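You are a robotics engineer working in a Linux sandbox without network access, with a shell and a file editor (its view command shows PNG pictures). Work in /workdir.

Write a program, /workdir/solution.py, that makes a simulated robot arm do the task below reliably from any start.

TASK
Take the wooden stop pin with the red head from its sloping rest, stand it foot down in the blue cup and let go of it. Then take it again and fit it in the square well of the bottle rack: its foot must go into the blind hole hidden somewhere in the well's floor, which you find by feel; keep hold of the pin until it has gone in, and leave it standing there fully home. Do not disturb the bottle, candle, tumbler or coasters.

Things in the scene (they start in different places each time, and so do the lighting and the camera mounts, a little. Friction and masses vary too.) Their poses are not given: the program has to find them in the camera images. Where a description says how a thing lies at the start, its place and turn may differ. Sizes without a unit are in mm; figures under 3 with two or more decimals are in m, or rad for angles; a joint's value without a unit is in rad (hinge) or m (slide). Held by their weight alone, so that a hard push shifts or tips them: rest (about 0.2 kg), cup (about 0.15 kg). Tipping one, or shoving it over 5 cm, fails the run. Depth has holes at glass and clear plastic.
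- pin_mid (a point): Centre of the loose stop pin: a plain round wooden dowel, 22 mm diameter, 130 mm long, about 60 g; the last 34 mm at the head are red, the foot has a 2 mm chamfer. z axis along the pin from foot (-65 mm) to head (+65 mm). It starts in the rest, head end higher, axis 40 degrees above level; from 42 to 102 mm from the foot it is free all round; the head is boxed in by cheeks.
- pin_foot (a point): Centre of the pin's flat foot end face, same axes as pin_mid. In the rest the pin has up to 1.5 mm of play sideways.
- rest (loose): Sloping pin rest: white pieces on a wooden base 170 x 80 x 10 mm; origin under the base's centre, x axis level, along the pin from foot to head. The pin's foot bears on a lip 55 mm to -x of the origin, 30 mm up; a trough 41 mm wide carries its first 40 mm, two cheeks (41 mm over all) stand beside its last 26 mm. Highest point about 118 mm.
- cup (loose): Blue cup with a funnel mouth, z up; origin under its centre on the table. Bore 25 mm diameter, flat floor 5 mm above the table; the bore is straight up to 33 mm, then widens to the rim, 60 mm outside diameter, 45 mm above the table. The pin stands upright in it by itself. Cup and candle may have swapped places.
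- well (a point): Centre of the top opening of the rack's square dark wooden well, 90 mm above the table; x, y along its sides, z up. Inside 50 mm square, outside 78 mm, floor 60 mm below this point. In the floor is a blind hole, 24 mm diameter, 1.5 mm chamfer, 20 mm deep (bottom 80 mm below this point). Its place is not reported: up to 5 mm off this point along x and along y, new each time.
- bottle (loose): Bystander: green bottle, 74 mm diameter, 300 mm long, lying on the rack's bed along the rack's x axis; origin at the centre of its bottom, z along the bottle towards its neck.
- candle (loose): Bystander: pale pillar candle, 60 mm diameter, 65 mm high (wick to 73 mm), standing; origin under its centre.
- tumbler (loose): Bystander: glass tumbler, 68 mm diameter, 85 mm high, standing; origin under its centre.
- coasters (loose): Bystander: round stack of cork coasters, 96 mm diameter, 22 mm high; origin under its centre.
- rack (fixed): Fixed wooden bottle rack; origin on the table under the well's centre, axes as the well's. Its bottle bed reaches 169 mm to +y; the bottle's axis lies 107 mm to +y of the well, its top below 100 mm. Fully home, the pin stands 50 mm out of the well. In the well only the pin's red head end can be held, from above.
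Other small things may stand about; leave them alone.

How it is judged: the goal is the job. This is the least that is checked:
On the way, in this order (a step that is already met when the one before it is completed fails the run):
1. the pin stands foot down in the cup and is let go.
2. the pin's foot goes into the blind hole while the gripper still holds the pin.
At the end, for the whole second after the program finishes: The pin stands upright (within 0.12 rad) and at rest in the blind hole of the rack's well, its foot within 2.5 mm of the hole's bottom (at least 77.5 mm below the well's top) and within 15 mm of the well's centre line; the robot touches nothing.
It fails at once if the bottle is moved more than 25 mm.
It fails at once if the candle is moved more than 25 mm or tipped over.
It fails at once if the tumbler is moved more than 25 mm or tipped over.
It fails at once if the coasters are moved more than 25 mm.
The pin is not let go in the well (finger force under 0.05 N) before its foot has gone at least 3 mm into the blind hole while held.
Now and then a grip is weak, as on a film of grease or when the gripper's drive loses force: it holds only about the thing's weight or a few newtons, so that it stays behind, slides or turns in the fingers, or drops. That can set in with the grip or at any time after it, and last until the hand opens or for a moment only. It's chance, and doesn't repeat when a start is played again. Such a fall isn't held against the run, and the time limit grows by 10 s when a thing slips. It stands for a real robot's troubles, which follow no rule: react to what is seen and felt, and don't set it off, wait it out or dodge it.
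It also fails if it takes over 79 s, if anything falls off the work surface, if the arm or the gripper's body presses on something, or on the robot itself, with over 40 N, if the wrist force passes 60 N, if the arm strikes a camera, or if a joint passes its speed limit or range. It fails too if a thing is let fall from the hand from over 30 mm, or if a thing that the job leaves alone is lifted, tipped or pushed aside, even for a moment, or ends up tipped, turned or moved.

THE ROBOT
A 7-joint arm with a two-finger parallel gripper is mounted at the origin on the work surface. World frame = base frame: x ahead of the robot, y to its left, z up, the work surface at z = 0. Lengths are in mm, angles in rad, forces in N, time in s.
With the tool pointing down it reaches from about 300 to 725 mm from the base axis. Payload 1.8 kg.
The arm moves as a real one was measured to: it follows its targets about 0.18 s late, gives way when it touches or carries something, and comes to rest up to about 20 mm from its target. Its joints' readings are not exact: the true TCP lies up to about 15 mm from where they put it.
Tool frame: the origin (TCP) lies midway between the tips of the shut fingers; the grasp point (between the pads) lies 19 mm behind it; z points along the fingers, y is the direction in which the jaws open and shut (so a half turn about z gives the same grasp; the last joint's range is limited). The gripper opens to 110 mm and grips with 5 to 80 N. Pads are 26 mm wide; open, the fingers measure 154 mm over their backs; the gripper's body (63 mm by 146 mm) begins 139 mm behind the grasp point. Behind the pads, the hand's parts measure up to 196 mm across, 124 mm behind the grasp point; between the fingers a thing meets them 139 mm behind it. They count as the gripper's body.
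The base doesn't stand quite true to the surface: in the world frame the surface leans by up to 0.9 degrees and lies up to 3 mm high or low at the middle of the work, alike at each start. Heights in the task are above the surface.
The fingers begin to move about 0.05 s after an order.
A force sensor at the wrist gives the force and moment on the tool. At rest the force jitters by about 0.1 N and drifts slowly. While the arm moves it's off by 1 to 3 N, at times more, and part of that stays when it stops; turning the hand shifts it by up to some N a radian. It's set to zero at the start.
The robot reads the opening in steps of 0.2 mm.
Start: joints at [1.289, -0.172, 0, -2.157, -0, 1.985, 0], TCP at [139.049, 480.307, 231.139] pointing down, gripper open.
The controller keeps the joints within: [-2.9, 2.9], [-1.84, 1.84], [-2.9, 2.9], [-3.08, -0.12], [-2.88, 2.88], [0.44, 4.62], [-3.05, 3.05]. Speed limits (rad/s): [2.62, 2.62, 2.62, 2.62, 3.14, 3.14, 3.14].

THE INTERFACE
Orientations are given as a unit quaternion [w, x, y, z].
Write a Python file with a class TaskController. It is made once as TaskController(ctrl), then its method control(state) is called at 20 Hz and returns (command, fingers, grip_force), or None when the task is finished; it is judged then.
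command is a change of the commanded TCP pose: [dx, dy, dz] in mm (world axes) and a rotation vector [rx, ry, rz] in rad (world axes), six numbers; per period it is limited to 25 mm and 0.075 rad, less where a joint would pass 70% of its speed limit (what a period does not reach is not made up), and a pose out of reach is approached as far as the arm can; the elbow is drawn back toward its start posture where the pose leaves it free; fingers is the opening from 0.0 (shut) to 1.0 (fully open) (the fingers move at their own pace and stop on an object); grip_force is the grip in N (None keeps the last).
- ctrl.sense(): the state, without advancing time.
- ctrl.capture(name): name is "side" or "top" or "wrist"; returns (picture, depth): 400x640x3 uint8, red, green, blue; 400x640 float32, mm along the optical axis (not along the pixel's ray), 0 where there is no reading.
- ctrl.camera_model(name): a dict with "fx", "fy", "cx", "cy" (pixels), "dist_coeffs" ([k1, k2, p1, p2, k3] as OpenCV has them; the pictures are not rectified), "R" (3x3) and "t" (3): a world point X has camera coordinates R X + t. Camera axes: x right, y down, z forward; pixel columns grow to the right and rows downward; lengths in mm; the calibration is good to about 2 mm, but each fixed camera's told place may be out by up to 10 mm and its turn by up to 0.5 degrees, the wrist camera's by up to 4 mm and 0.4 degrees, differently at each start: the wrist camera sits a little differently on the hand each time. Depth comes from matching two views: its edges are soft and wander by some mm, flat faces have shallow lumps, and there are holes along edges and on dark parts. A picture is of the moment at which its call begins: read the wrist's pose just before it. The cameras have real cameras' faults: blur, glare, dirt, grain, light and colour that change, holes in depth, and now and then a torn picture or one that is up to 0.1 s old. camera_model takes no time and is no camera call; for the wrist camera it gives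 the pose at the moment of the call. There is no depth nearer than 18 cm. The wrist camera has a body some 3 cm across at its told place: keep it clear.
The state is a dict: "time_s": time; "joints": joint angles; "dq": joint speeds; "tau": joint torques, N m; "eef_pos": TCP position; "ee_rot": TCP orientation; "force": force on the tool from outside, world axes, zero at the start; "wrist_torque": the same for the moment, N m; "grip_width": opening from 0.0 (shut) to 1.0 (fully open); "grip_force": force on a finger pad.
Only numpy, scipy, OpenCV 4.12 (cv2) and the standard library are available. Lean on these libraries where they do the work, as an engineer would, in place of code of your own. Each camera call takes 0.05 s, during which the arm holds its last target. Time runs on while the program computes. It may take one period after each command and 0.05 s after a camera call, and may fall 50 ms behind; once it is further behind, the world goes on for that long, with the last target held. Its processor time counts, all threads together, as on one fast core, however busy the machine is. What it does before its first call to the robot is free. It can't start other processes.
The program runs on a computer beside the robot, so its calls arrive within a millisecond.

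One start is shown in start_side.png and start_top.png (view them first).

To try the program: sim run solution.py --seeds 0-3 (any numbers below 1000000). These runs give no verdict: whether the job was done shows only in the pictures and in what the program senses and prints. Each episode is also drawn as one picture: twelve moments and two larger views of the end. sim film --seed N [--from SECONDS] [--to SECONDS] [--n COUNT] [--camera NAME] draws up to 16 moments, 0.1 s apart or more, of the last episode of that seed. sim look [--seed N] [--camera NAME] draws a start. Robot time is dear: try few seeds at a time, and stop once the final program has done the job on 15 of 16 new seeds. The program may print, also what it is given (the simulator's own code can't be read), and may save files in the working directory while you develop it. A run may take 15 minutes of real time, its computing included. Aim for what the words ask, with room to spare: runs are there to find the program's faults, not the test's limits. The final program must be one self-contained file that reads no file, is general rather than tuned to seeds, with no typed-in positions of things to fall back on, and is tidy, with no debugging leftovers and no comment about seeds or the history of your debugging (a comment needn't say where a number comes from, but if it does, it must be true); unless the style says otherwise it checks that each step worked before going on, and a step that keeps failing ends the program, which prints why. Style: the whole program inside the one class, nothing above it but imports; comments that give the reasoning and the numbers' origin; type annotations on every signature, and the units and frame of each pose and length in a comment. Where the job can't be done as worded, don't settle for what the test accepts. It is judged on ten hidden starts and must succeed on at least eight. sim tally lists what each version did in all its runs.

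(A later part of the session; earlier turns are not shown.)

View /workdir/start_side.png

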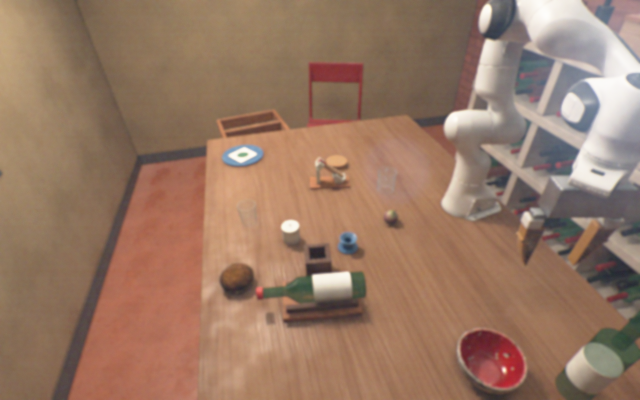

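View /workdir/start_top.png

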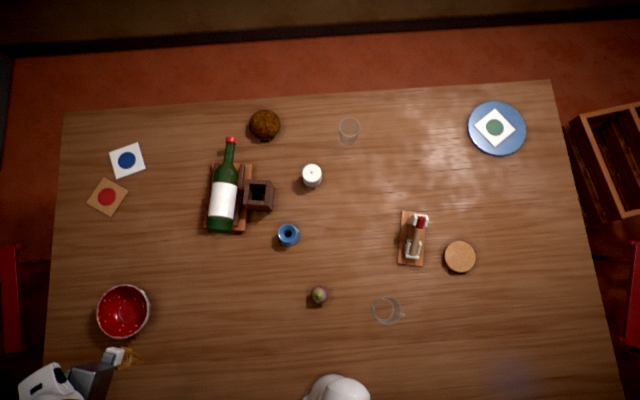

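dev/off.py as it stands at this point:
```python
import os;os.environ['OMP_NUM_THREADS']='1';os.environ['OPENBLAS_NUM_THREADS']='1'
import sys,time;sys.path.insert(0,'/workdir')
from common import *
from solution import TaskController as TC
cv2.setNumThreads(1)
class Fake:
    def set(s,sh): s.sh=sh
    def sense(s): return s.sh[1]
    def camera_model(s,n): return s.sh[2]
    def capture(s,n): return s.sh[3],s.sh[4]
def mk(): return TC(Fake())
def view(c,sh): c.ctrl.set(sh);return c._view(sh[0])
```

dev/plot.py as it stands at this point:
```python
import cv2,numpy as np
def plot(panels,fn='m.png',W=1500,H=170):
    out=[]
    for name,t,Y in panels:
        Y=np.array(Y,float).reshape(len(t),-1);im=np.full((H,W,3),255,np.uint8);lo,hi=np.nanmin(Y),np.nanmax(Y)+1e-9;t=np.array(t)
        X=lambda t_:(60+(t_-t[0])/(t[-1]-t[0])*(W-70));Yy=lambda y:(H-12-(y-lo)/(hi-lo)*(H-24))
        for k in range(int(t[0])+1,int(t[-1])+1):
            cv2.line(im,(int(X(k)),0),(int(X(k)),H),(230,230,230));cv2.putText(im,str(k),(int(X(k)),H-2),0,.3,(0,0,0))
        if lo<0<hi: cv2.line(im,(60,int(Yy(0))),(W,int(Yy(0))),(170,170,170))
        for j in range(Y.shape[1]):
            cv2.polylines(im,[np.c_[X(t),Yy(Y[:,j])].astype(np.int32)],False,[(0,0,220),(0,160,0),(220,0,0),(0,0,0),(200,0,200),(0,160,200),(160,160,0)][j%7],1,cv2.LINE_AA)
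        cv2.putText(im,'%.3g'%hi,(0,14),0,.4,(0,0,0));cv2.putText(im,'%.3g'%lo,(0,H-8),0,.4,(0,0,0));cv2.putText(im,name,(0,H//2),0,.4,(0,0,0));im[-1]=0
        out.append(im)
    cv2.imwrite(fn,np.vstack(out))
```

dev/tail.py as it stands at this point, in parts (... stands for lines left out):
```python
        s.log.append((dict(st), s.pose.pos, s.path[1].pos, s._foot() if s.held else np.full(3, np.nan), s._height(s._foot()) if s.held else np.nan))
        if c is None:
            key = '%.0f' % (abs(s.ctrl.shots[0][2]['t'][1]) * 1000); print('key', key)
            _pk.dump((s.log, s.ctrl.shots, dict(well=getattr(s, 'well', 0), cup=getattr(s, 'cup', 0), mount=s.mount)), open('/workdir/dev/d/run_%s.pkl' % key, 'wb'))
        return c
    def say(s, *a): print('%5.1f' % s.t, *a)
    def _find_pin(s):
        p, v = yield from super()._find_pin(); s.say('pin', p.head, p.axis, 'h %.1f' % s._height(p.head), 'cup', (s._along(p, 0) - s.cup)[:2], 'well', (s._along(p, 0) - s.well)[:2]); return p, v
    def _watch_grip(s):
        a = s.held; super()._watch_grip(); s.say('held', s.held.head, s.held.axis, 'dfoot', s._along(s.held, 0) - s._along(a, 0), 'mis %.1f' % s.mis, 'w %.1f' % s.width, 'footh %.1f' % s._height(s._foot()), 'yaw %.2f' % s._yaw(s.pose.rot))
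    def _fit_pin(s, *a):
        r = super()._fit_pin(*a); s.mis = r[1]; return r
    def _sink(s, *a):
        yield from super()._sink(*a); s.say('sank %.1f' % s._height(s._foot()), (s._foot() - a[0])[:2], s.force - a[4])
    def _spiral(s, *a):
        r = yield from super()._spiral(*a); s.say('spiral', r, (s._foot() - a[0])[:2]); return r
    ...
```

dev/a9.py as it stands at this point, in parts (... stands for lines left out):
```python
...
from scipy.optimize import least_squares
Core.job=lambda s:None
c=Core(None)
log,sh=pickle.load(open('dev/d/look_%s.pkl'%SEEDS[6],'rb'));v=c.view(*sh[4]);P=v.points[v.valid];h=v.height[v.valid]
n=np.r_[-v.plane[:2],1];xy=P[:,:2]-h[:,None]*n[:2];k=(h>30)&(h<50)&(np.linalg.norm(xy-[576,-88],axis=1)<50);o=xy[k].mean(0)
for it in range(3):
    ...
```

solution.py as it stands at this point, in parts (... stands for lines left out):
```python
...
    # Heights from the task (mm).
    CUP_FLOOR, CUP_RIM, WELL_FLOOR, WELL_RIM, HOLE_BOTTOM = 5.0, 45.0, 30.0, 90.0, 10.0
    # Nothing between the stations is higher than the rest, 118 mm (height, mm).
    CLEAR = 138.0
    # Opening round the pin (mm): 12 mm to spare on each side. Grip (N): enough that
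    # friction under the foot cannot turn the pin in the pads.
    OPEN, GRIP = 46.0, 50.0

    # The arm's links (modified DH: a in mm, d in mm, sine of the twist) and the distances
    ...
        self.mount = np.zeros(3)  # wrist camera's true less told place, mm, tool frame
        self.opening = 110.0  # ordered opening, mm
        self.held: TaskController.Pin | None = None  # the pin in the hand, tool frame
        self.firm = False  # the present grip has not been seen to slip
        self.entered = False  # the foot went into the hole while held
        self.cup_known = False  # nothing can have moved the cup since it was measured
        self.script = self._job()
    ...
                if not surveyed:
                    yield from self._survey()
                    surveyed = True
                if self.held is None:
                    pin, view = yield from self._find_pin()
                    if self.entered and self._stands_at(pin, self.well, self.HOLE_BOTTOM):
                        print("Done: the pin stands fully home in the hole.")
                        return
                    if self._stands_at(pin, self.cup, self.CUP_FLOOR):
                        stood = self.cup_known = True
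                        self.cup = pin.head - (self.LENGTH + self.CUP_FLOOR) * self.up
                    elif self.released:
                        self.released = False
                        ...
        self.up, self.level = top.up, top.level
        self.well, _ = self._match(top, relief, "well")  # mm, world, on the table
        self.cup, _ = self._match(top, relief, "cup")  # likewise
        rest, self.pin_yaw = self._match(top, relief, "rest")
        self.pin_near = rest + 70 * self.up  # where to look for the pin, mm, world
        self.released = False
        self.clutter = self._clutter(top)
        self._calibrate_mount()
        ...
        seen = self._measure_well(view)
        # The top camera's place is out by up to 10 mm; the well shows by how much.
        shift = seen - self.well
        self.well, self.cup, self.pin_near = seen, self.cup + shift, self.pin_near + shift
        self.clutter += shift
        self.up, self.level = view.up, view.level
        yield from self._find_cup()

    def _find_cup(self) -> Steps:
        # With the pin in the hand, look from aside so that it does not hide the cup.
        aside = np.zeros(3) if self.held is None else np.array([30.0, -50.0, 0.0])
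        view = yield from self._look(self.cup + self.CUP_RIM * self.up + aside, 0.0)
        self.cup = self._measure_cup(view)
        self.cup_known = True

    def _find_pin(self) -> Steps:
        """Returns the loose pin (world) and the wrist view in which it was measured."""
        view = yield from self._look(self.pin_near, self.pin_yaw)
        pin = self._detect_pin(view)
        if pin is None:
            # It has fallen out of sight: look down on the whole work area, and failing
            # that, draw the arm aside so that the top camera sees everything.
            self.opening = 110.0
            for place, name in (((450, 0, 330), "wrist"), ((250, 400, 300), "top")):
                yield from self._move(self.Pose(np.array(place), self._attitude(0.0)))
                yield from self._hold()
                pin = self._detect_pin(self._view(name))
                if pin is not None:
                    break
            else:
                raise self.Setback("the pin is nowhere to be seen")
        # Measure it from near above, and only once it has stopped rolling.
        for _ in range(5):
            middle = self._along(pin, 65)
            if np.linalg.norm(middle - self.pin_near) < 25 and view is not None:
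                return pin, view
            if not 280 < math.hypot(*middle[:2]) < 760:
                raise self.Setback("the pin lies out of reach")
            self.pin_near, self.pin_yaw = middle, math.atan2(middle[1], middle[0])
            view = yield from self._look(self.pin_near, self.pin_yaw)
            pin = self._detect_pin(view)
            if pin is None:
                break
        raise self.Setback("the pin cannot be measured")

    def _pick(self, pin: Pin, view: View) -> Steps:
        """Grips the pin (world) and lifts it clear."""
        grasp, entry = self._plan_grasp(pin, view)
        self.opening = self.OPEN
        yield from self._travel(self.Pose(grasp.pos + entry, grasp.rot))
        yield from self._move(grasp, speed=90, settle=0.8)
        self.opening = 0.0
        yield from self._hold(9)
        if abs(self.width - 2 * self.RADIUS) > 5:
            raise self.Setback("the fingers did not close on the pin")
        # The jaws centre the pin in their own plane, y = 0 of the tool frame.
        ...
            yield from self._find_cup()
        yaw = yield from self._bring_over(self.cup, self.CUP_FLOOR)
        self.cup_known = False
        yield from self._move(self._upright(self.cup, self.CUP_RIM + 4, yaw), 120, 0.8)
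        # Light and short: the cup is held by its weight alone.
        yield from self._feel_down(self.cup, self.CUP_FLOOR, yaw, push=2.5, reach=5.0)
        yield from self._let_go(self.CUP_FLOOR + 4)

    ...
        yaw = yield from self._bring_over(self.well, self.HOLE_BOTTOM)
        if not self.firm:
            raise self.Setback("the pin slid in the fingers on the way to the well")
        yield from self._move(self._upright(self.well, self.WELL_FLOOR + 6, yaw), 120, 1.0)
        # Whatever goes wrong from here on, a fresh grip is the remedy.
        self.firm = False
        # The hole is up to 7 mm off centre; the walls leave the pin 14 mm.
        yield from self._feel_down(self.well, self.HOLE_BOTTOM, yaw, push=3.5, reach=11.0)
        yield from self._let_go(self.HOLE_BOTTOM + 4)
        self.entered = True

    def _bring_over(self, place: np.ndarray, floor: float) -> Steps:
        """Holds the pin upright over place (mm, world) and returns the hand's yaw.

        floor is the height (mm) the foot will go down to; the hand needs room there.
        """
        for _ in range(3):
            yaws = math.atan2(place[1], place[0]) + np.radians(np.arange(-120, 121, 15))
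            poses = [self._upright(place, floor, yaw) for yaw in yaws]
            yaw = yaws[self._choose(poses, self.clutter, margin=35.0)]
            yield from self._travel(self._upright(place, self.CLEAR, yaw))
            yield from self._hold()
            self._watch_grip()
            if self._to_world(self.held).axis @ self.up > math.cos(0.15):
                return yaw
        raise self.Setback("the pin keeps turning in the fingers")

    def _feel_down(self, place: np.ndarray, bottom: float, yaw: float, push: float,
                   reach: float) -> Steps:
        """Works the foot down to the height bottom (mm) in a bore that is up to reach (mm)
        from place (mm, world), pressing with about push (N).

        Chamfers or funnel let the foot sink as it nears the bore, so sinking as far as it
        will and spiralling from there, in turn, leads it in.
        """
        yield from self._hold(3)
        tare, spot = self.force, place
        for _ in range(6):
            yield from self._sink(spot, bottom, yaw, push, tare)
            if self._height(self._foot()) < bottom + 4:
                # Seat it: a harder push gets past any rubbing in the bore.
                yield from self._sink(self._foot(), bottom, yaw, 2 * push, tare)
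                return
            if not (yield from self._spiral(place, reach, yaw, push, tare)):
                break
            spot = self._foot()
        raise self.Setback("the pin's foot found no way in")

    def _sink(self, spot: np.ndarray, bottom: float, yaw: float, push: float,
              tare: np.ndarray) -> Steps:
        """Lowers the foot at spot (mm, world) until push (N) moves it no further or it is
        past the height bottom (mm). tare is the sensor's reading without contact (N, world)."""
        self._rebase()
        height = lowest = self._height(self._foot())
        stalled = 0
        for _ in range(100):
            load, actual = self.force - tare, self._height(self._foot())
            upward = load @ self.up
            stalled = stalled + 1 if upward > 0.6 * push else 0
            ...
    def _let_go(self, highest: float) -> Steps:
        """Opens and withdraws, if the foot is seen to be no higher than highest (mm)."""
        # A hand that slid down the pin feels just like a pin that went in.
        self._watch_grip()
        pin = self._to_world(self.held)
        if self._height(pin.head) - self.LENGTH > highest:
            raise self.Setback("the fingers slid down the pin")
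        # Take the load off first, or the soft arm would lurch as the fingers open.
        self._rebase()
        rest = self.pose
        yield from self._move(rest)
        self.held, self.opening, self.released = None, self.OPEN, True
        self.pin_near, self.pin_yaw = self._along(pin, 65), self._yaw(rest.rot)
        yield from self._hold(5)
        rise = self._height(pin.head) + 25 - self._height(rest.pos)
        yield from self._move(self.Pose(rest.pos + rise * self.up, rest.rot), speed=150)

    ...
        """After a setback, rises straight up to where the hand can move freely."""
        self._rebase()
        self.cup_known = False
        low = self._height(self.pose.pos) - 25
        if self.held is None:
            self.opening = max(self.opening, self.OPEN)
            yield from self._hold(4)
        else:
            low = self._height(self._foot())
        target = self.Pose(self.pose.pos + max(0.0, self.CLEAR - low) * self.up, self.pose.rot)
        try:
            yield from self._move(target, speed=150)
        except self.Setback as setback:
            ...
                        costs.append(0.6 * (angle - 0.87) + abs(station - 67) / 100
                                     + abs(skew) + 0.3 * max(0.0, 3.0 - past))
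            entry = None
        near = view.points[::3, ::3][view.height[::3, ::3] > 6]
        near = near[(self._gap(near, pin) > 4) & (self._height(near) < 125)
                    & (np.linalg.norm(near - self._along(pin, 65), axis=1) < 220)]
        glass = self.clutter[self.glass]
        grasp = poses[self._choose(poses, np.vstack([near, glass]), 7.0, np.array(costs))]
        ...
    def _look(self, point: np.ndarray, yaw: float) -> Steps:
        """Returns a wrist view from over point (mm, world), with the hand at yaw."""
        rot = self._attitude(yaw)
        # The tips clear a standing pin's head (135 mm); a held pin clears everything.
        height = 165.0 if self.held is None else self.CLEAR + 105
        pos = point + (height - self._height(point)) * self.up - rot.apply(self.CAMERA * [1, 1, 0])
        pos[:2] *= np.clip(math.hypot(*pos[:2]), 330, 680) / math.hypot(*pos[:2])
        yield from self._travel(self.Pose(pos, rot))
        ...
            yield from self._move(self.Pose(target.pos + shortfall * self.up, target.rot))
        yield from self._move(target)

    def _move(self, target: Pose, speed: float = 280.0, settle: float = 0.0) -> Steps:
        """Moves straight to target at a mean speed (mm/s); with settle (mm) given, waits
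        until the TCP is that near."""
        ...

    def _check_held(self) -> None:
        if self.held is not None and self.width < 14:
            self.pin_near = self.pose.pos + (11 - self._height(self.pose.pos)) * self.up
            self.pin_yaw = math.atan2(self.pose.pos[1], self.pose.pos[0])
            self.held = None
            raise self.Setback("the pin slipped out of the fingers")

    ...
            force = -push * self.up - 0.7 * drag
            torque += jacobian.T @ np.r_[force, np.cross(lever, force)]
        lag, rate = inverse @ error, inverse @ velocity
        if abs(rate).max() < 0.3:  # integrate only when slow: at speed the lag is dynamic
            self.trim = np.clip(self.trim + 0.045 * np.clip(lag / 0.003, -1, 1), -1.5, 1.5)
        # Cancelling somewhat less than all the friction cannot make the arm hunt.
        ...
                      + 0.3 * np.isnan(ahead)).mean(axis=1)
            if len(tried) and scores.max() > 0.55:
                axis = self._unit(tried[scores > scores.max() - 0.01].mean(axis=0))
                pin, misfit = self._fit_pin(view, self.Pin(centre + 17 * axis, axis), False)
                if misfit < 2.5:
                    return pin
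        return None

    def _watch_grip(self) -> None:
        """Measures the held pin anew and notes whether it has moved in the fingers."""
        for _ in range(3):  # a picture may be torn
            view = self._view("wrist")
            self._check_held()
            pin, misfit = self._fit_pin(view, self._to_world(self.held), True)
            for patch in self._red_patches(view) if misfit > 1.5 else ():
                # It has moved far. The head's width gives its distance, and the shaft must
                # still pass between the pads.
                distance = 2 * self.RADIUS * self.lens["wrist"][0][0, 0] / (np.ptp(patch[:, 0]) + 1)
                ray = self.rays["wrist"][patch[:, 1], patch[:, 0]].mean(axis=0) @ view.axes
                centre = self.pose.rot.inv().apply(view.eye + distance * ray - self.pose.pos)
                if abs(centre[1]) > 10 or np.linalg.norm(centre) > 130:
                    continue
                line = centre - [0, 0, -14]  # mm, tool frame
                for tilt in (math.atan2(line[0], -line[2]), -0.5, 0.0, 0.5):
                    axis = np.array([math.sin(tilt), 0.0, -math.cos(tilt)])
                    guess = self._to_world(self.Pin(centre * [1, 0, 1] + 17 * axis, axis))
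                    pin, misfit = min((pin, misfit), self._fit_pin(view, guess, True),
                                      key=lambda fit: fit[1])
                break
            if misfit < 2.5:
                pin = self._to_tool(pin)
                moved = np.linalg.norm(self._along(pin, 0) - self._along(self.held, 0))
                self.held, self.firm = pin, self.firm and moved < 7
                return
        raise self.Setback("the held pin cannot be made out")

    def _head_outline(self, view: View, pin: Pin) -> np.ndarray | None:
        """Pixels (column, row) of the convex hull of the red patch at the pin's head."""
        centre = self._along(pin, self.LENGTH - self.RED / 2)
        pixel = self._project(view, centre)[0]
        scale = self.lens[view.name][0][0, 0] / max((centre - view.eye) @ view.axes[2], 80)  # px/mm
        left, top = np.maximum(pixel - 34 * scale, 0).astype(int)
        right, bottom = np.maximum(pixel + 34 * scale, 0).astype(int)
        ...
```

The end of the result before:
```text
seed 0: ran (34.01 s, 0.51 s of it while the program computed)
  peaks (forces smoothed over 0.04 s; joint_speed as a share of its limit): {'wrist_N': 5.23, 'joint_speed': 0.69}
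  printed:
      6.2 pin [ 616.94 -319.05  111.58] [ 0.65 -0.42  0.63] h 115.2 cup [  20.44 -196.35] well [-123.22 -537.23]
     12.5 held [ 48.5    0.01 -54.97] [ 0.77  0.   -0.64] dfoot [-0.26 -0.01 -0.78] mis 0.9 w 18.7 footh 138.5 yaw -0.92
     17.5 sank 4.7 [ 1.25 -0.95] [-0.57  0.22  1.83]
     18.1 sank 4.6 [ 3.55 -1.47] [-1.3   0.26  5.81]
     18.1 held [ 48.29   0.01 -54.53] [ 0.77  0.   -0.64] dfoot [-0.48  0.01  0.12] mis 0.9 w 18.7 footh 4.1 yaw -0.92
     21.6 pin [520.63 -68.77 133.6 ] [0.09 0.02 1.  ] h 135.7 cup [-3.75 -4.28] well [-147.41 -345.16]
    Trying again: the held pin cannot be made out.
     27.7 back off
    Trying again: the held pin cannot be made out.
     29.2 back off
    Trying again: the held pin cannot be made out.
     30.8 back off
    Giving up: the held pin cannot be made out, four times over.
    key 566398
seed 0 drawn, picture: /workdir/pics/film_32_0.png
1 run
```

```bash
cd /workdir; cat > dev/rv.py <<'E'
from off import *
from plot import plot
def load(seed):
    import os
    f='dev/d/run_%s.pkl'%SEEDS.get(seed,seed);return pickle.load(open(f,'rb'))
def replay(seed):
    log,sh,ex=load(seed);c=mk();c.mount=ex['mount'];v=view(c,sh[2]);c.up,c.level=v.up,v.level;return log,sh,ex,c
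def draw(c,v,im,pin,col,f,o):
    a=c._unit(np.cross(pin.axis,[.1,.9,.2]));b=np.cross(pin.axis,a);t=np.linspace(0,6.3,30)[:,None];rim=pin.head+11*(np.cos(t)*a+np.sin(t)*b)
    for s in(0,34,130): cv2.polylines(im,[((c._project(v,rim-s*pin.axis)-o+.5)*f).astype(np.int32)],False,col,1,cv2.LINE_AA)
def tiles(seed,idx,box=(250,110,430,290),f=2.5):
    log,sh,ex,c=replay(seed);T=[]
    for i in idx:
        v=view(c,sh[i]);x0,y0,x1,y1=box;cr=lambda a:cv2.resize(np.ascontiguousarray(a[y0:y1,x0:x1]),None,fx=f,fy=f,interpolation=cv2.INTER_NEAREST)
        im=cr(sh[i][3][...,::-1]);d=sh[i][4];dv=cv2.applyColorMap(np.clip((d-170)*1.3,0,255).astype(np.uint8),cv2.COLORMAP_TURBO);dv[d==0]=0
        red=cr(cv2.cvtColor(np.clip(v.redness*350,0,255).astype(np.uint8),cv2.COLOR_GRAY2BGR))
        if sh[i][5]:
            g=c._to_world(TC.Pin(*sh[i][5]));p,m=c._fit_pin(v,g,True);draw(c,v,im,g,(255,0,0),f,box[:2])
        else:
            p=c._detect_pin(v);m=p and c._fit_pin(v,p,False)[1]
        if p:
            draw(c,v,red,p,(0,255,0),f,box[:2]);o=c._head_outline(v,p)
            if o is not None: cv2.polylines(red,[((o-box[:2]+.5)*f).astype(np.int32)],True,(0,0,255))
        print(i,sh[i][1]['time_s'],p and (p,c._to_tool(p)),m)
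        T.append(np.hstack([im,red,cr(dv)]))
    cv2.imwrite('m1.png',np.vstack(T))
def curves(seed,t0=0,t1=99):
    log,sh,ex=load(seed);log=[l for l in log if t0<=l[0]['time_s']<=t1];t=[l[0]['time_s'] for l in log];g=lambda k:np.array([l[0][k] for l in log])
    z=np.array([l[4] for l in log]);F=np.nan_to_num(np.array([l[3] for l in log]))
    plot([('pos',t,[l[1] for l in log]),('err',t,np.clip([l[1]-l[2] for l in log],-8,8)),('foot h',t,np.nan_to_num(z,nan=50).clip(0,50)),('foot-well',t,(F-ex['well'])[:,:2].clip(-14,14)),('foot-cup',t,(F-ex['cup'])[:,:2].clip(-8,8)),('F',t,g('force')),('grip',t,np.c_[g('grip_width')*110,g('grip_force')])],H=190)
if __name__=='__main__':
    s=int(sys.argv[1]);print([(i,x[0][0],round(x[1]['time_s'],1)) for i,x in enumerate(load(s)[1])]);curves(s)
    if len(sys.argv)>2: tiles(s,[int(a) for a in sys.argv[2:]])
E
python3 dev/rv.py 0 5 7 8
```

View /workdir/m1.png

View /workdir/m.png

View /workdir/pics/film_32_0.png

```text
[(0, 't', 0.0), (1, 'w', 0.1), (2, 'w', 2.6), (3, 'w', 4.8), (4, 'w', 6.2), (5, 'w', 12.5), (6, 'w', 18.1), (7, 'w', 21.6), (8, 'w', 27.7), (9, 'w', 27.8), (10, 'w', 27.9), (11, 'w', 29.2), (12, 'w', 29.3), (13, 'w', 29.4), (14, 'w', 30.8), (15, 'w', 30.9), (16, 'w', 31.0), (17, 'w', 32.3), (18, 'w', 32.4), (19, 'w', 32.5)]
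5 12.5 (Pin(head=array([515.63, -68.52, 266.47]), axis=array([ 0.01, -0.  ,  1.  ])), Pin(head=array([ 48.5 ,   0.01, -54.97]), axis=array([ 0.77,  0.  , -0.64]))) 0.9202284338916125
7 21.65 (Pin(head=array([520.63, -68.77, 133.6 ]), axis=array([0.09, 0.02, 1.  ])), Pin(head=array([ 82.33, -18.27,  26.69]), axis=array([ 0.03, -0.07, -1.  ]))) 1.2559949308896856
8 27.7 (Pin(head=array([659.71, 273.38, 263.9 ]), axis=array([-0.01,  0.03,  1.  ])), Pin(head=array([ -0.71,   0.02, -31.8 ]), axis=array([-0.04,  0.  , -1.  ]))) 3.4871959547271887
```

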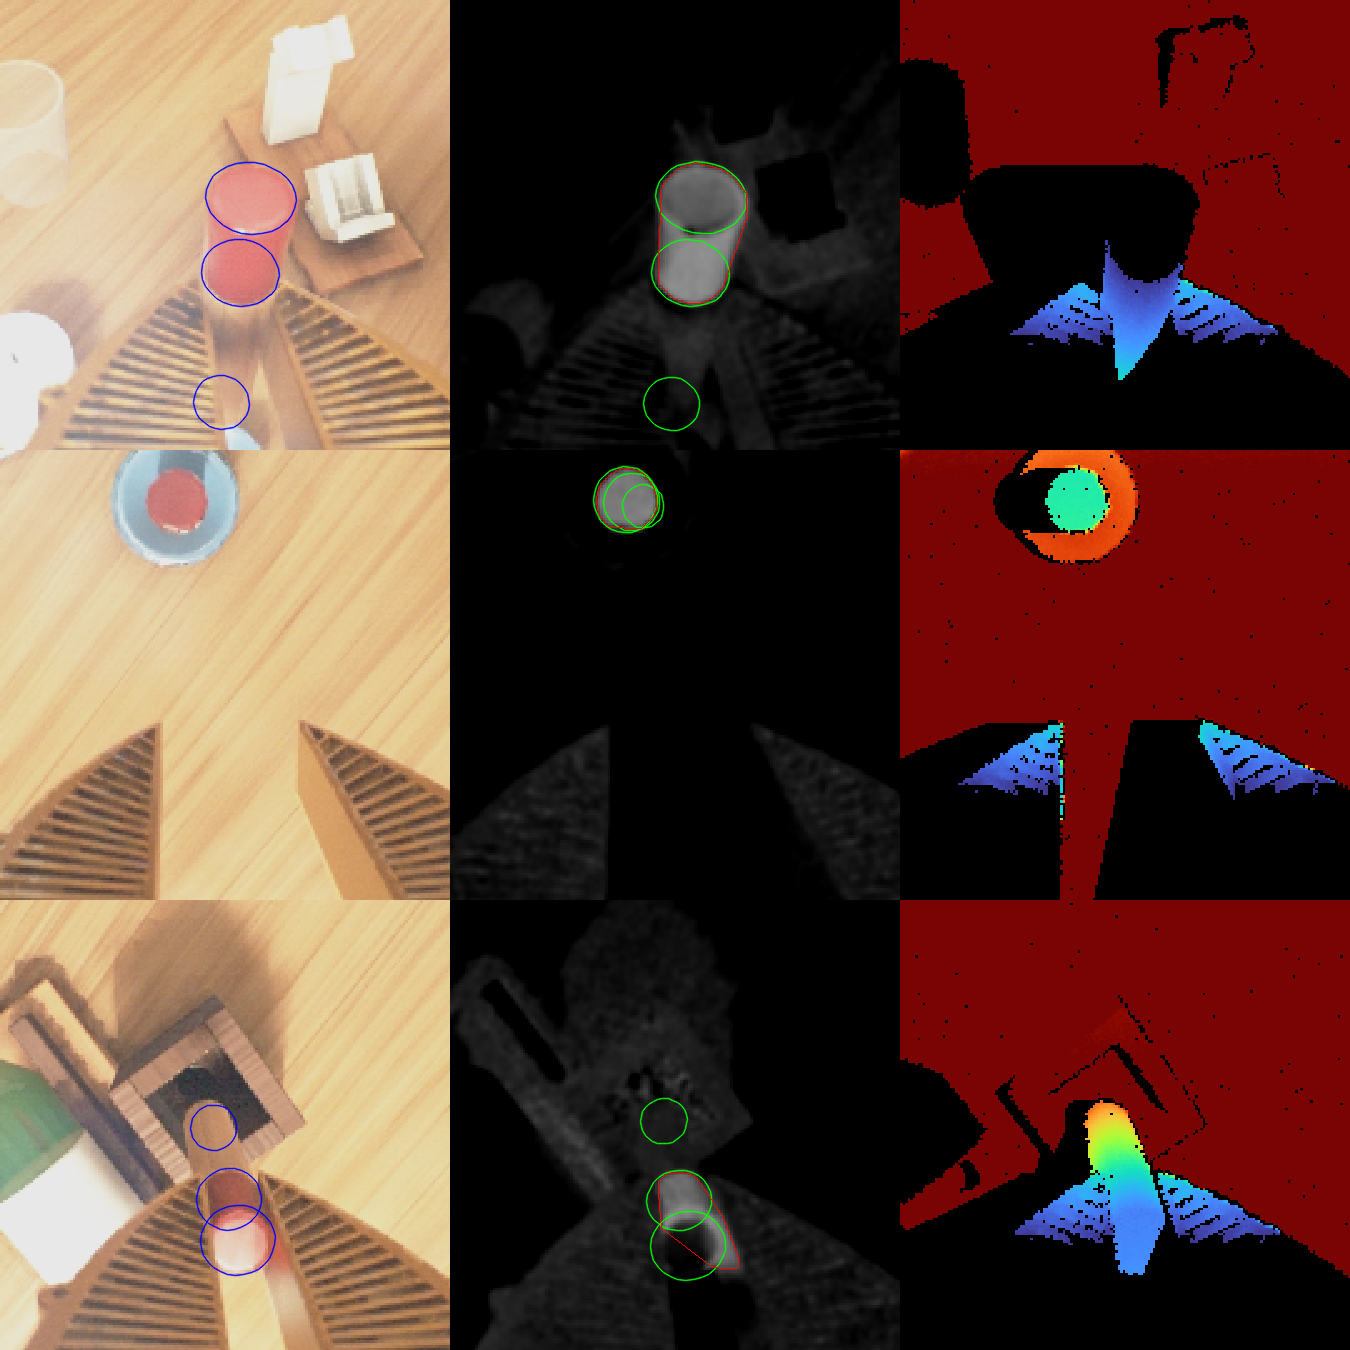

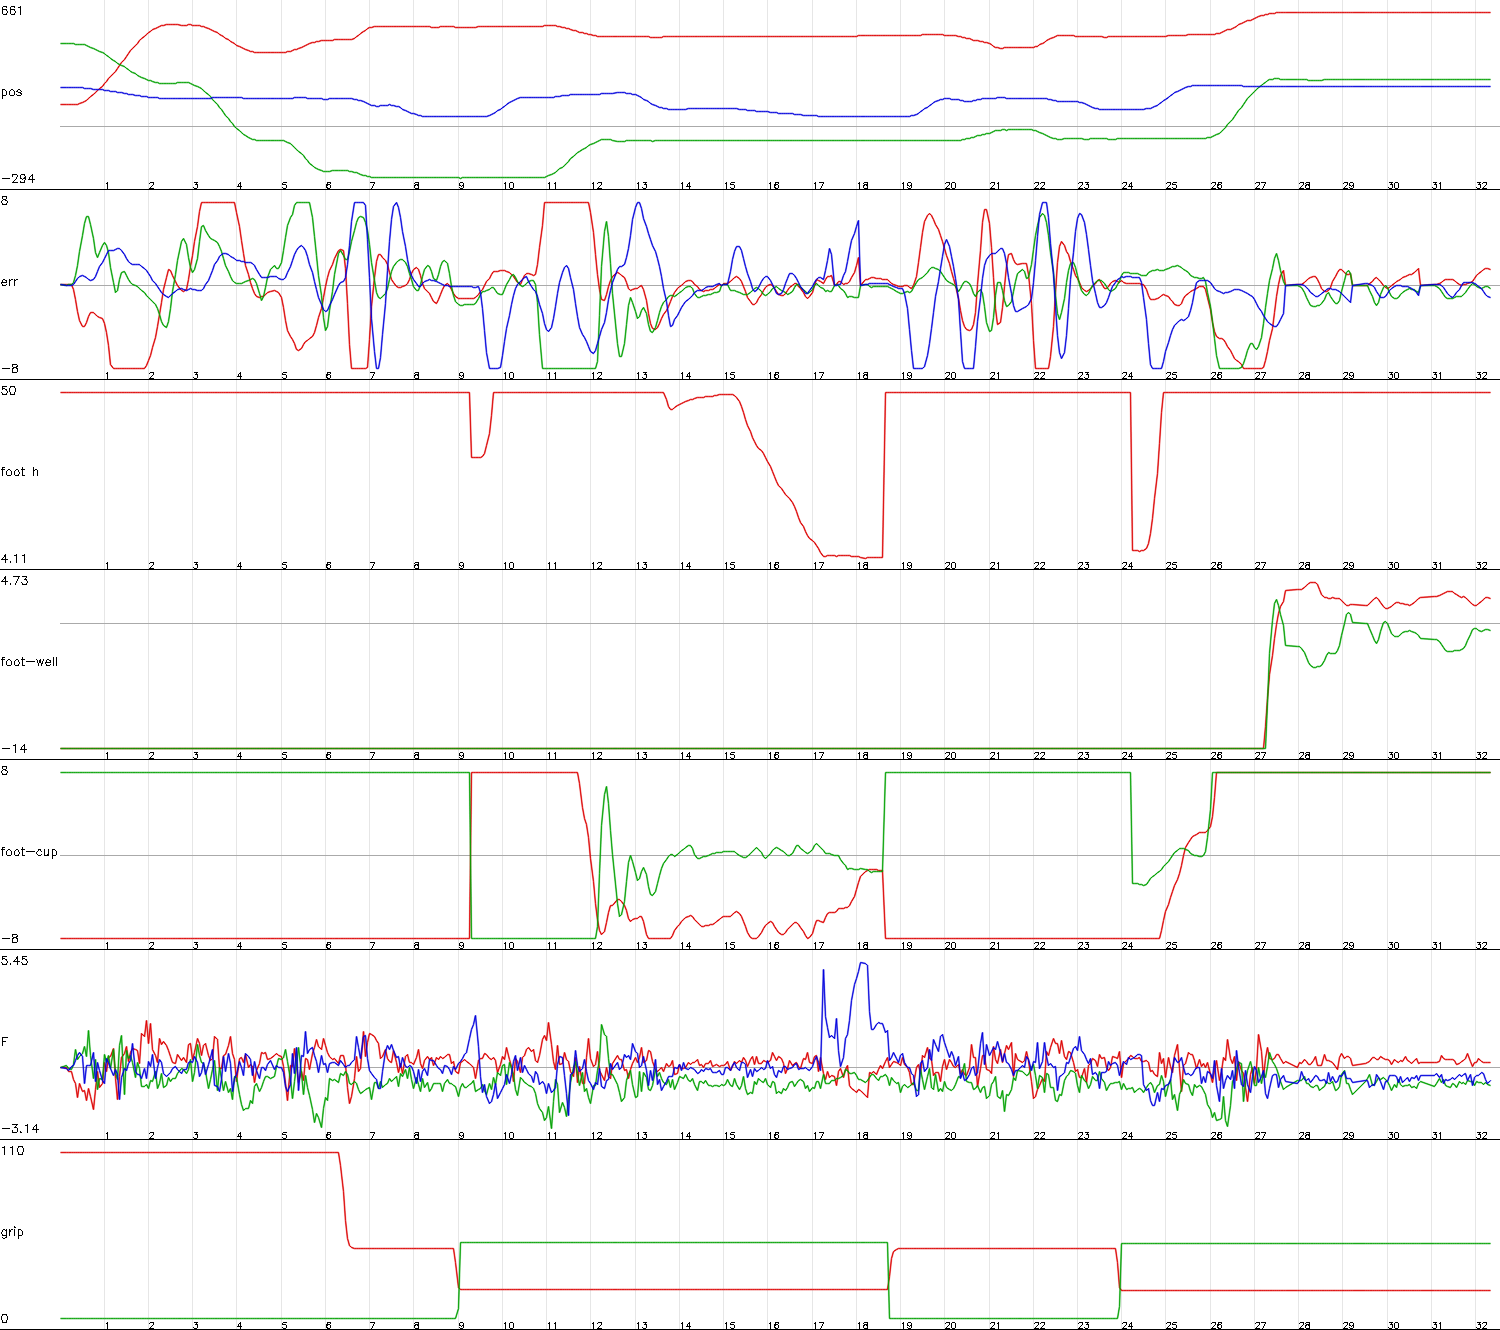

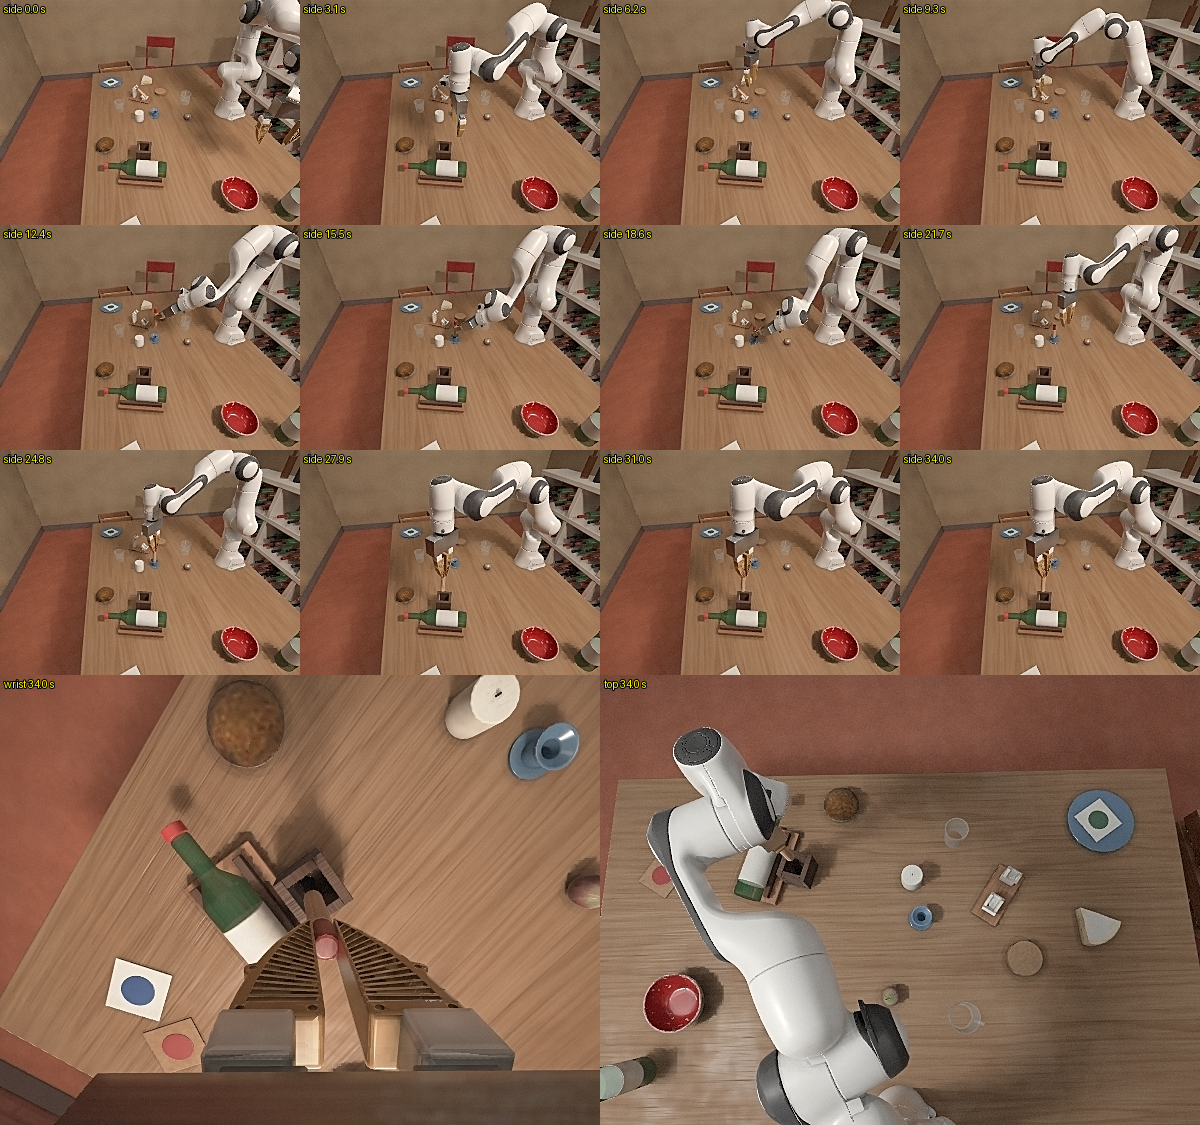

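```bash
cd /workdir; cat > dev/ed.py <<'E'
class Ed:
    def __init__(s,f='solution.py'): s.f=f;s.s=open(f).read()
    def rep(s,a,b):
        assert s.s.count(a)==1,(s.s.count(a),a);s.s=s.s.replace(a,b)
    def meth(s,name,new):
        import re
        i=s.s.index('    def %s('%name);m=re.compile(r'\n    (def |@|# ---)').search(s.s,i+5);j=m.start()+1
        s.s=s.s[:i]+new.strip('\n')+'\n\n'+s.s[j:] if new else s.s[:i]+s.s[j:]
    def save(s): open(s.f,'w').write(s.s)
E
cat > dev/e1.py <<'E'
from ed import Ed
e=Ed()
e.rep('''    CLEAR = 138.0
''','''    CLEAR = 138.0
    # The empty hand looks from above the highest a standing pin gets, 160 mm (height, mm).
    LOOKOUT = 180.0
''')
e.rep('''        rest, self.pin_yaw = self._match(top, relief, "rest")
        self.pin_near = rest + 70 * self.up  # where to look for the pin, mm, world
''','''        rest, heading = self._match(top, relief, "rest")
''')
e.rep('''        self.well, self.cup, self.pin_near = seen, self.cup + shift, self.pin_near + shift
        self.clutter += shift
        self.up, self.level = view.up, view.level
''','''        self.well, self.cup = seen, self.cup + shift
        self.clutter += shift
        # In the rest the foot is 55 mm behind the origin, 30 mm up; the pin rises at 40 degrees.
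        turn = Rotation.from_euler("z", heading)
        axis = turn.apply([math.cos(0.698), 0.0, math.sin(0.698)])
        # Where the loose pin is expected (world).
        self.pin = self.Pin(rest + shift + turn.apply([-55, 0, 30]) + self.LENGTH * axis, axis)
''')
e.rep("np.array([30.0, -50.0, 0.0])","np.array([-10.0, 90.0, 0.0])")
e.meth('_find_pin','''
    def _find_pin(self) -> Steps:
        """Returns the loose pin (world) and the wrist view in which it was measured."""
        for _ in range(6):
            spot = self._along(self.pin, 65)  # the camera goes over this point (mm, world)
            if not 280 < math.hypot(*spot[:2]) < 760:
                raise self.Setback("the pin lies out of reach")
            yaw = self._yaw_at(self.pose)
            if self.pin.axis @ self.up > 0.8:  # from right above, its head would hide its tilt
                spot = spot + self._attitude(yaw).apply([70.0, -18.0, 0.0])
            elif self.pin.axis @ self.up > 0.3:
                yaw = math.atan2(self.pin.axis[1], self.pin.axis[0])
            view = yield from self._look(spot, yaw)
            pin = self._fit_pin(view, self.pin, False) or self._detect_pin(view)
            if pin is None:
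                self.pin = yield from self._search_for_pin()
                continue
            # Trust only a close look at a pin that has stopped rolling.
            moved, self.pin = np.linalg.norm(pin.head - self.pin.head), pin
            if moved < (20 if pin.axis @ self.up > 0.3 else 4):
                return pin, view
        raise self.Setback("the pin cannot be measured")

    def _search_for_pin(self) -> Steps:
        """Returns the pin (world) after it has fallen out of sight: looks down on the whole
        work area, then draws the arm aside so that the top camera sees everything."""
        self.opening = 110.0
        # Both places (mm, world) are high above the table, the second near the start.
        for place, name in (((440.0, 0.0, 300.0), "wrist"), ((250.0, 400.0, 300.0), "top")):
            yield from self._move(self.Pose(np.array(place), self._attitude(0.0)))
            yield from self._hold()
            pin = self._detect_pin(self._view(name))
            if pin is not None:
                return pin
        raise self.Setback("the pin is nowhere to be seen")
''')
e.rep('''        yield from self._move(grasp, speed=90, settle=0.8)''','''        yield from self._move(grasp, speed=70, settle=0.8)''')
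e.rep('''        if abs(self.width - 2 * self.RADIUS) > 5:''','''        if not 15 < self.width < 24:  # the pads give by about 3 mm''')
e.rep("self.CUP_RIM + 4, yaw), 120, 0.8)","self.CUP_RIM + 2, yaw), 90, 0.8)")
e.rep("self.WELL_FLOOR + 6, yaw), 120, 1.0)","self.WELL_FLOOR + 8, yaw), 90, 1.0)")
e.rep('''        # Whatever goes wrong from here on, a fresh grip is the remedy.
        self.firm = False
''','')
e.rep('''push=3.5, reach=11.0)
''','''push=3.5, reach=11.0)
        # Seat it: a harder push gets past any rubbing in the bore.
        yield from self._sink(self._foot(), self.HOLE_BOTTOM, yaw, 7.0)
''')
e.rep('''        for _ in range(3):
            yaws =''','''        self.level = float(self.up @ place)  # heights are truest from the table right there
        for _ in range(3):
            yaws =''')
e.meth('_feel_down','''
    def _feel_down(self, place: np.ndarray, bottom: float, yaw: float, push: float,
                   reach: float) -> Steps:
        """Works the foot down to the height bottom (mm) in a bore that is up to reach (mm)
        from place (mm, world), pressing with about push (N).

        Chamfers or funnel let the foot sink as it nears the bore, so sinking as far as it
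        will and spiralling from there, in turn, leads it in.
        """
        yield from self._hold(3)
        self.tare, spot = self.force, place  # the sensor's reading without contact (N, world)
        for _ in range(6):
            yield from self._sink(spot, bottom, yaw, push)
            if self._height(self._foot()) < bottom + 4:
                return
            if not (yield from self._spiral(place, reach, yaw, push)):
                break
            spot = self._foot()
        self.firm = False  # a fresh grip is the best remedy
        raise self.Setback("the pin's foot found no way in")
''')
e.rep('''yaw: float, push: float,
              tare: np.ndarray) -> Steps:
        """Lowers''','''yaw: float, push: float) -> Steps:
        """Lowers''')
e.rep('''(mm). tare is the sensor's reading without contact (N, world)."""''','''(mm)."""''')
e.rep("load, actual = self.force - tare,","load, actual = self.force - self.tare,")
e.meth('_spiral','''
    def _spiral(self, place: np.ndarray, reach: float, yaw: float, push: float) -> Steps:
        """Slides the foot outward under push (N), within reach (mm) of place (mm, world).
        Returns whether it dipped."""
        self._rebase()
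        centre, effort, angle, periods = self._foot(), push, 0.0, 0
        level = self._height(centre)
        # 4 mm between turns, as the two chamfers catch the foot within 4.5 mm.
        while (radius := 4.0 * angle / math.tau) < reach + 2:
            height = self._height(self._foot())
            if height < level - 1.0:
                return True
            periods += 1
            if periods % 60 == 0:  # in a weak grip the pin swivels and its foot stays put
                seen = self._see_held()
                if np.linalg.norm(self._along(seen, 0) - self._along(self.held, 0)) > 4:
                    self.held, self.firm = seen, False
                    raise self.Setback("the pin turned in the fingers")
            angle += 0.55 / max(1.5, radius)  # 11 mm/s
            offset = centre + radius * np.array([math.cos(angle), math.sin(angle), 0.0]) - place
            offset *= reach / max(math.hypot(*offset[:2]), reach)
            load = self.force - self.tare
            upward = load @ self.up
            # The effort makes up for joint friction, so that the sensor reads the push.
            effort = float(np.clip(effort + 0.1 * (push - upward), 0.0, push + 3))
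            yield self._servo(self._upright(place + offset, height, yaw), effort,
                              load - upward * self.up)
        return False
''')
e.rep('''            raise self.Setback("the fingers slid down the pin")''','''            self.firm = False
            raise self.Setback("the fingers slid down the pin")''')
e.rep('''        self.pin_near, self.pin_yaw = self._along(pin, 65), self._yaw(rest.rot)
''','''        self.pin = pin
''')
e.rep("rise = self._height(pin.head) + 25 - self._height(rest.pos)","rise = self.LOOKOUT - self._height(rest.pos)")
e.rep('''        low = self._height(self.pose.pos) - 25
        if self.held is None:
            self.opening = max(self.opening, self.OPEN)
            yield from self._hold(4)
        else:
            low = self._height(self._foot())
        target = self.Pose(self.pose.pos + max(0.0, self.CLEAR - low) * self.up, self.pose.rot)
''','''        if self.held is None:
            self.opening = max(self.opening, self.OPEN)
            yield from self._hold()
            rise = self.LOOKOUT - self._height(self.pose.pos)
        else:
            rise = self.CLEAR - self._height(self._foot())
        target = self.Pose(self.pose.pos + max(0.0, rise) * self.up, self.pose.rot)
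''')
e.rep('''        near = view.points[::3, ::3][view.height[::3, ::3] > 6]
        near = near[(self._gap(near, pin) > 4) & (self._height(near) < 125)
''','''        # Obstacles: all but the table, the pin, the hand and the stray points along edges.
        jump = cv2.morphologyEx(np.nan_to_num(view.height, nan=-99), cv2.MORPH_GRADIENT,
                                np.ones((2, 2), np.uint8))
        near = view.points[::2, ::2][((view.height > 6) & (jump < 10))[::2, ::2]]
        near = near[(self._gap(near, pin) > 4) & (self._height(near) < self.CLEAR)
''')
e.rep('''        # The tips clear a standing pin's head (135 mm); a held pin clears everything.
        height = 165.0 if self.held is None else self.CLEAR + 105
''','''        height = self.LOOKOUT if self.held is None else self.CLEAR - 15 + self.LENGTH
''')
e.rep('''        yield from self._hold()
        return self._view("wrist")
''','''        yield from self._hold()
        view = self._view("wrist")
        self.up, self.level = view.up, view.level
        return view
''')
e.rep("speed: float = 280.0","speed: float = 250.0")
e.rep('''            self.pin_near = self.pose.pos + (11 - self._height(self.pose.pos)) * self.up
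            self.pin_yaw = math.atan2(self.pose.pos[1], self.pose.pos[0])
''','''            # Unless it stayed behind where it was gripped, expect it on the table below.
            if math.hypot(*(self.pose.pos - self.pin.head)[:2]) > 100:
                below = self.pose.pos + (self.RADIUS - self._height(self.pose.pos)) * self.up
                self.pin = self.Pin(below + [65.0, 0.0, 0.0], np.array([1.0, 0.0, 0.0]))
''')
e.rep("abs(rate).max() < 0.3:","abs(rate).max() < 0.15:")
e.rep('''                pin, misfit = self._fit_pin(view, self.Pin(centre + 17 * axis, axis), False)
                if misfit < 2.5:
                    return pin
''','''                pin = self._fit_pin(view, self.Pin(centre + self.RED / 2 * axis, axis), False)
                if pin is not None:
                    return pin
''')
e.meth('_watch_grip','''
    def _watch_grip(self) -> None:
        """Measures the held pin anew and notes whether it has moved in the fingers."""
        pin = self._see_held()
        moved = np.linalg.norm(self._along(pin, 0) - self._along(self.held, 0))
        self.held, self.firm = pin, self.firm and moved < 7

    def _see_held(self) -> Pin:
        """The held pin (tool frame) as the wrist camera sees it."""
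        for _ in range(3):  # a picture may be torn
            view = self._view("wrist")
            self._check_held()
            for guess in self._held_guesses(view):
                pin = self._fit_pin(view, self._to_world(guess), True)
                if pin is not None:
                    return self._to_tool(pin)
        raise self.Setback("the held pin cannot be made out")

    def _held_guesses(self, view: View) -> Generator[Pin, None, None]:
        """Yields where the held pin may be (tool frame), the likeliest first."""
        yield self.held
        # It has moved far. The head's width gives its distance, and the shaft must still
        # pass between the pads.
        for patch in self._red_patches(view):
            distance = 2 * self.RADIUS * self.lens["wrist"][0][0, 0] / (np.ptp(patch[:, 0]) + 1)
            ray = self.rays["wrist"][patch[:, 1], patch[:, 0]].mean(axis=0) @ view.axes
            centre = self.pose.rot.inv().apply(view.eye + distance * ray - self.pose.pos)
            if abs(centre[1]) < 10 and np.linalg.norm(centre) < 130:
                for tilt in (math.atan2(centre[0], -14 - centre[2]), 0.0, 0.4, -0.4, 0.8):
                    axis = np.array([math.sin(tilt), 0.0, -math.cos(tilt)])
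                    yield self.Pin(centre * [1, 0, 1] + self.RED / 2 * axis, axis)
                return
''')
e.meth('_fit_pin','''
    def _fit_pin(self, view: View, guess: Pin, held: bool) -> Pin | None:
        """Refines guess (world) on the view; None if the pin is not there.

        The depth gives the shaft. The head's end comes from the depth too if its face is
        seen, and otherwise (nearer than 18 cm, or turned away) from the red outline.
        """
        scale = self.lens[view.name][0][0, 0] / np.linalg.norm(guess.head - view.eye)  # px/mm
        ends = self._project(view, np.array([guess.head, self._along(guess, 0)]))
        left, top = np.clip(ends.min(axis=0) - 35 * scale, 0, 640).astype(int)
        right, bottom = np.clip(ends.max(axis=0) + 35 * scale, 0, 640).astype(int)
        box = np.s_[top:bottom, left:right]
        cloud = view.points[box][view.height[box] > 5].astype(float)
        jaws = self.pose.rot.apply([0, 1, 0])
        if held:  # leave out the fingers
            cloud = cloud[abs((cloud - self.pose.pos) @ jaws) < 8]
        across = jaws if held else self._unit(np.cross(guess.axis, [0.3, 1.0, 0.1]))
        sides = np.array([across, np.cross(guess.axis, across)])
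        angles = np.arange(16) * math.tau / 16
        circle = np.c_[np.cos(angles), np.sin(angles)]

        def placed(p: np.ndarray) -> TaskController.Pin:
            """p: the head's shift, then the sideways shift of a point 100 mm down (mm)."""
            return self.Pin(guess.head + p[:3], self._unit(guess.axis + p[3:] @ sides / 100))

        def outline_misfit(pin: TaskController.Pin) -> np.ndarray:
            """How far (mm) the head would stick out of its outline, in 16 directions."""
            first = self._unit(np.cross(pin.axis, sides[0]))
            rim = pin.head + self.RADIUS * circle @ np.array([first, np.cross(pin.axis, first)])
            pixels = self._project(view, np.vstack([rim, rim - self.RED * pin.axis]))
            excess = ((pixels @ circle.T).max(axis=0) - (outline @ circle.T).max(axis=0)) / scale
            return np.where(excess > 0, 0.5 * excess, excess)  # glare eats into the outline

        def residuals(p: np.ndarray) -> np.ndarray:
            pin = placed(p)
            parts = [self._gap(points, pin), 0.03 * p]  # the guess only breaks ties
            if outline is not None:
                parts.append(2 * outline_misfit(pin))
            if held:  # the pads keep the axis in their middle plane
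                parts.append(3 * (np.array([pin.head, self._along(pin, 50)]) - self.pose.pos) @ jaws)
            return np.concatenate(parts)

        p = np.zeros(5)
        for gate in (10.0, 5.0, 2.5):
            pin = placed(p)
            # Points well inside the radius can only be on the end face, however far it slid.
            along = (cloud - pin.head) @ pin.axis
            face = along[(np.linalg.norm(np.cross(cloud - pin.head, pin.axis), axis=1) < 7)
                         & (abs(along) < 40)]
            outline = None
            if len(face) > 50 * scale ** 2 and np.ptp(np.percentile(face, [20, 80])) < 4:
                p[:3] += np.median(face) * pin.axis
            elif (outline := self._head_outline(view, pin)) is None:
                return None
            points = cloud[abs(self._gap(cloud, placed(p))) < gate]
            points = points[::max(1, len(points) // 200)]
            p = least_squares(residuals, p, loss="cauchy", max_nfev=12, ftol=2e-3).x

        # It is the pin if the shaft fits, hides what is behind it, and has the right head.
        pin = placed(p)
        stations = np.array([self._along(pin, station) for station in range(8, 125, 4)])
        pixels = np.clip(np.rint(self._project(view, stations)), 0, [639, 399]).astype(int)
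        beyond = (np.linalg.norm(view.points[pixels[:, 1], pixels[:, 0]] - view.eye, axis=1)
                  > np.linalg.norm(stations - view.eye, axis=1))
        tolerance = 0.6 + 0.5 / scale  # mm; the depth gets rougher with distance
        if (len(points) < 40 or np.median(abs(self._gap(points, pin))) > tolerance
                or beyond.sum() > 2
                or outline is not None and np.median(abs(outline_misfit(pin))) > tolerance + 0.3):
            return None
        return pin
''')
e.save()
e=Ed('dev/tail.py')
e.rep("'mis %.1f' % s.mis, ","")
e.rep("""    def _fit_pin(s, *a):
        r = super()._fit_pin(*a); s.mis = r[1]; return r
""","")
e.rep("s.force - a[4]","s.force - s.tare");e.save()
e=Ed('dev/rv.py')
e.rep("p,m=c._fit_pin(v,g,True);","c.held=TC.Pin(*sh[i][5]);p=c._fit_pin(v,g,True);m=0;")
e.rep("m=p and c._fit_pin(v,p,False)[1]","m=0");e.save()
E
python3 dev/e1.py; cat > dev/t3.py <<'E'
from rv import *
rng=np.random.default_rng(0)
def pert(c,p,d,a): 
    m=c._along(p,65)+rng.normal(0,d,3);ax=Rot.from_rotvec(rng.normal(0,a,3)).apply(p.axis);return TC.Pin(m+65*ax,ax)
def report(name,errs,t): 
    ok=[e for e in errs if e is not None];print(name,'none',len(errs)-len(ok),'errs',np.sort(ok)[::-1][:6],'t %.3f'%(t/len(errs)))
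for s in (2,6,8,11,18):
    log,sh=pickle.load(open('dev/d/look_%s.pkl'%SEEDS[s],'rb'));c=mk();c.ctrl.set(sh[1]);c._calibrate_mount();v=view(c,sh[6]);p=c._detect_pin(v);print(p,p.head@v.up-v.level,np.degrees(np.arcsin(p.axis@v.up)))
    E=[];t=time.process_time()
    for k in range(30):
        r=c._fit_pin(v,pert(c,p,4,.07),False);E.append(r and max(np.linalg.norm(r.head-p.head),np.linalg.norm(c._along(r,0)-c._along(p,0))))
    report('rest',E,time.process_time()-t)
log,sh,ex,c=replay(0)
for i in(5,6,8,11):
    c.ctrl.set(sh[i]);c.held=TC.Pin(*sh[i][5]);p=c._see_held();print(p);E=[];t=time.process_time()
    for k in range(30):
        piv=np.array([0,0,-14.]);R=Rot.from_rotvec([0,rng.normal(0,.3),0]);ax=R.apply(p.axis);c.held=TC.Pin(piv+R.apply(p.head-piv)+rng.normal(0,15)*ax,ax)
        try:r=c._see_held()
        except c.Setback:r=None
        E.append(r and max(np.linalg.norm(r.head-p.head),np.linalg.norm(c._along(r,0)-c._along(p,0))))
    report('held %d'%i,E,time.process_time()-t)
E
python3 dev/t3.py
```

```text
Pin(head=array([ 629.72, -263.35,  109.78]), axis=array([ 0.78, -0.05,  0.63])) 112.61154972885966 39.47318333269525
rest none 0 errs [0.77 0.76 0.72 0.72 0.71 0.7 ] t 0.041
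Pin(head=array([ 660.5 , -222.94,  112.21]), axis=array([0.75, 0.22, 0.63])) 113.17475828535112 39.702553979075496
rest none 0 errs [0.53 0.49 0.47 0.4  0.35 0.35] t 0.036
Pin(head=array([ 555.82, -186.37,  111.04]), axis=array([ 0.76, -0.16,  0.63])) 112.76552234724768 39.578880671822574
rest none 0 errs [0.69 0.45 0.42 0.42 0.41 0.4 ] t 0.037
Pin(head=array([ 556.76, -312.02,  109.88]), axis=array([ 0.71, -0.32,  0.63])) 113.1406281563772 39.875148871111634
rest none 0 errs [0.74 0.72 0.65 0.61 0.6  0.55] t 0.043
Pin(head=array([ 531.22, -149.99,  112.9 ]), axis=array([0.75, 0.19, 0.63])) 113.18614867984716 39.78623161544731
rest none 0 errs [0.44 0.37 0.36 0.33 0.28 0.28] t 0.045
Pin(head=array([ 48.4 ,   0.11, -54.76]), axis=array([ 0.77,  0.  , -0.64]))
held 5 none 0 errs [0.13 0.11 0.1  0.1  0.1  0.1 ] t 0.088
Pin(head=array([ 47.92,   0.19, -54.35]), axis=array([ 0.77,  0.  , -0.64]))
held 6 none 0 errs [0.21 0.12 0.1  0.09 0.09 0.08] t 0.096
Pin(head=array([ -0.58,   0.3 , -31.66]), axis=array([-0.03,  0.03, -1.  ]))
held 8 none 0 errs [0.61 0.27 0.   0.   0.   0.  ] t 0.061
Pin(head=array([ -0.38,   0.18, -31.66]), axis=array([-0.03,  0.03, -1.  ]))
held 11 none 0 errs [0. 0. 0. 0. 0. 0.] t 0.052
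```

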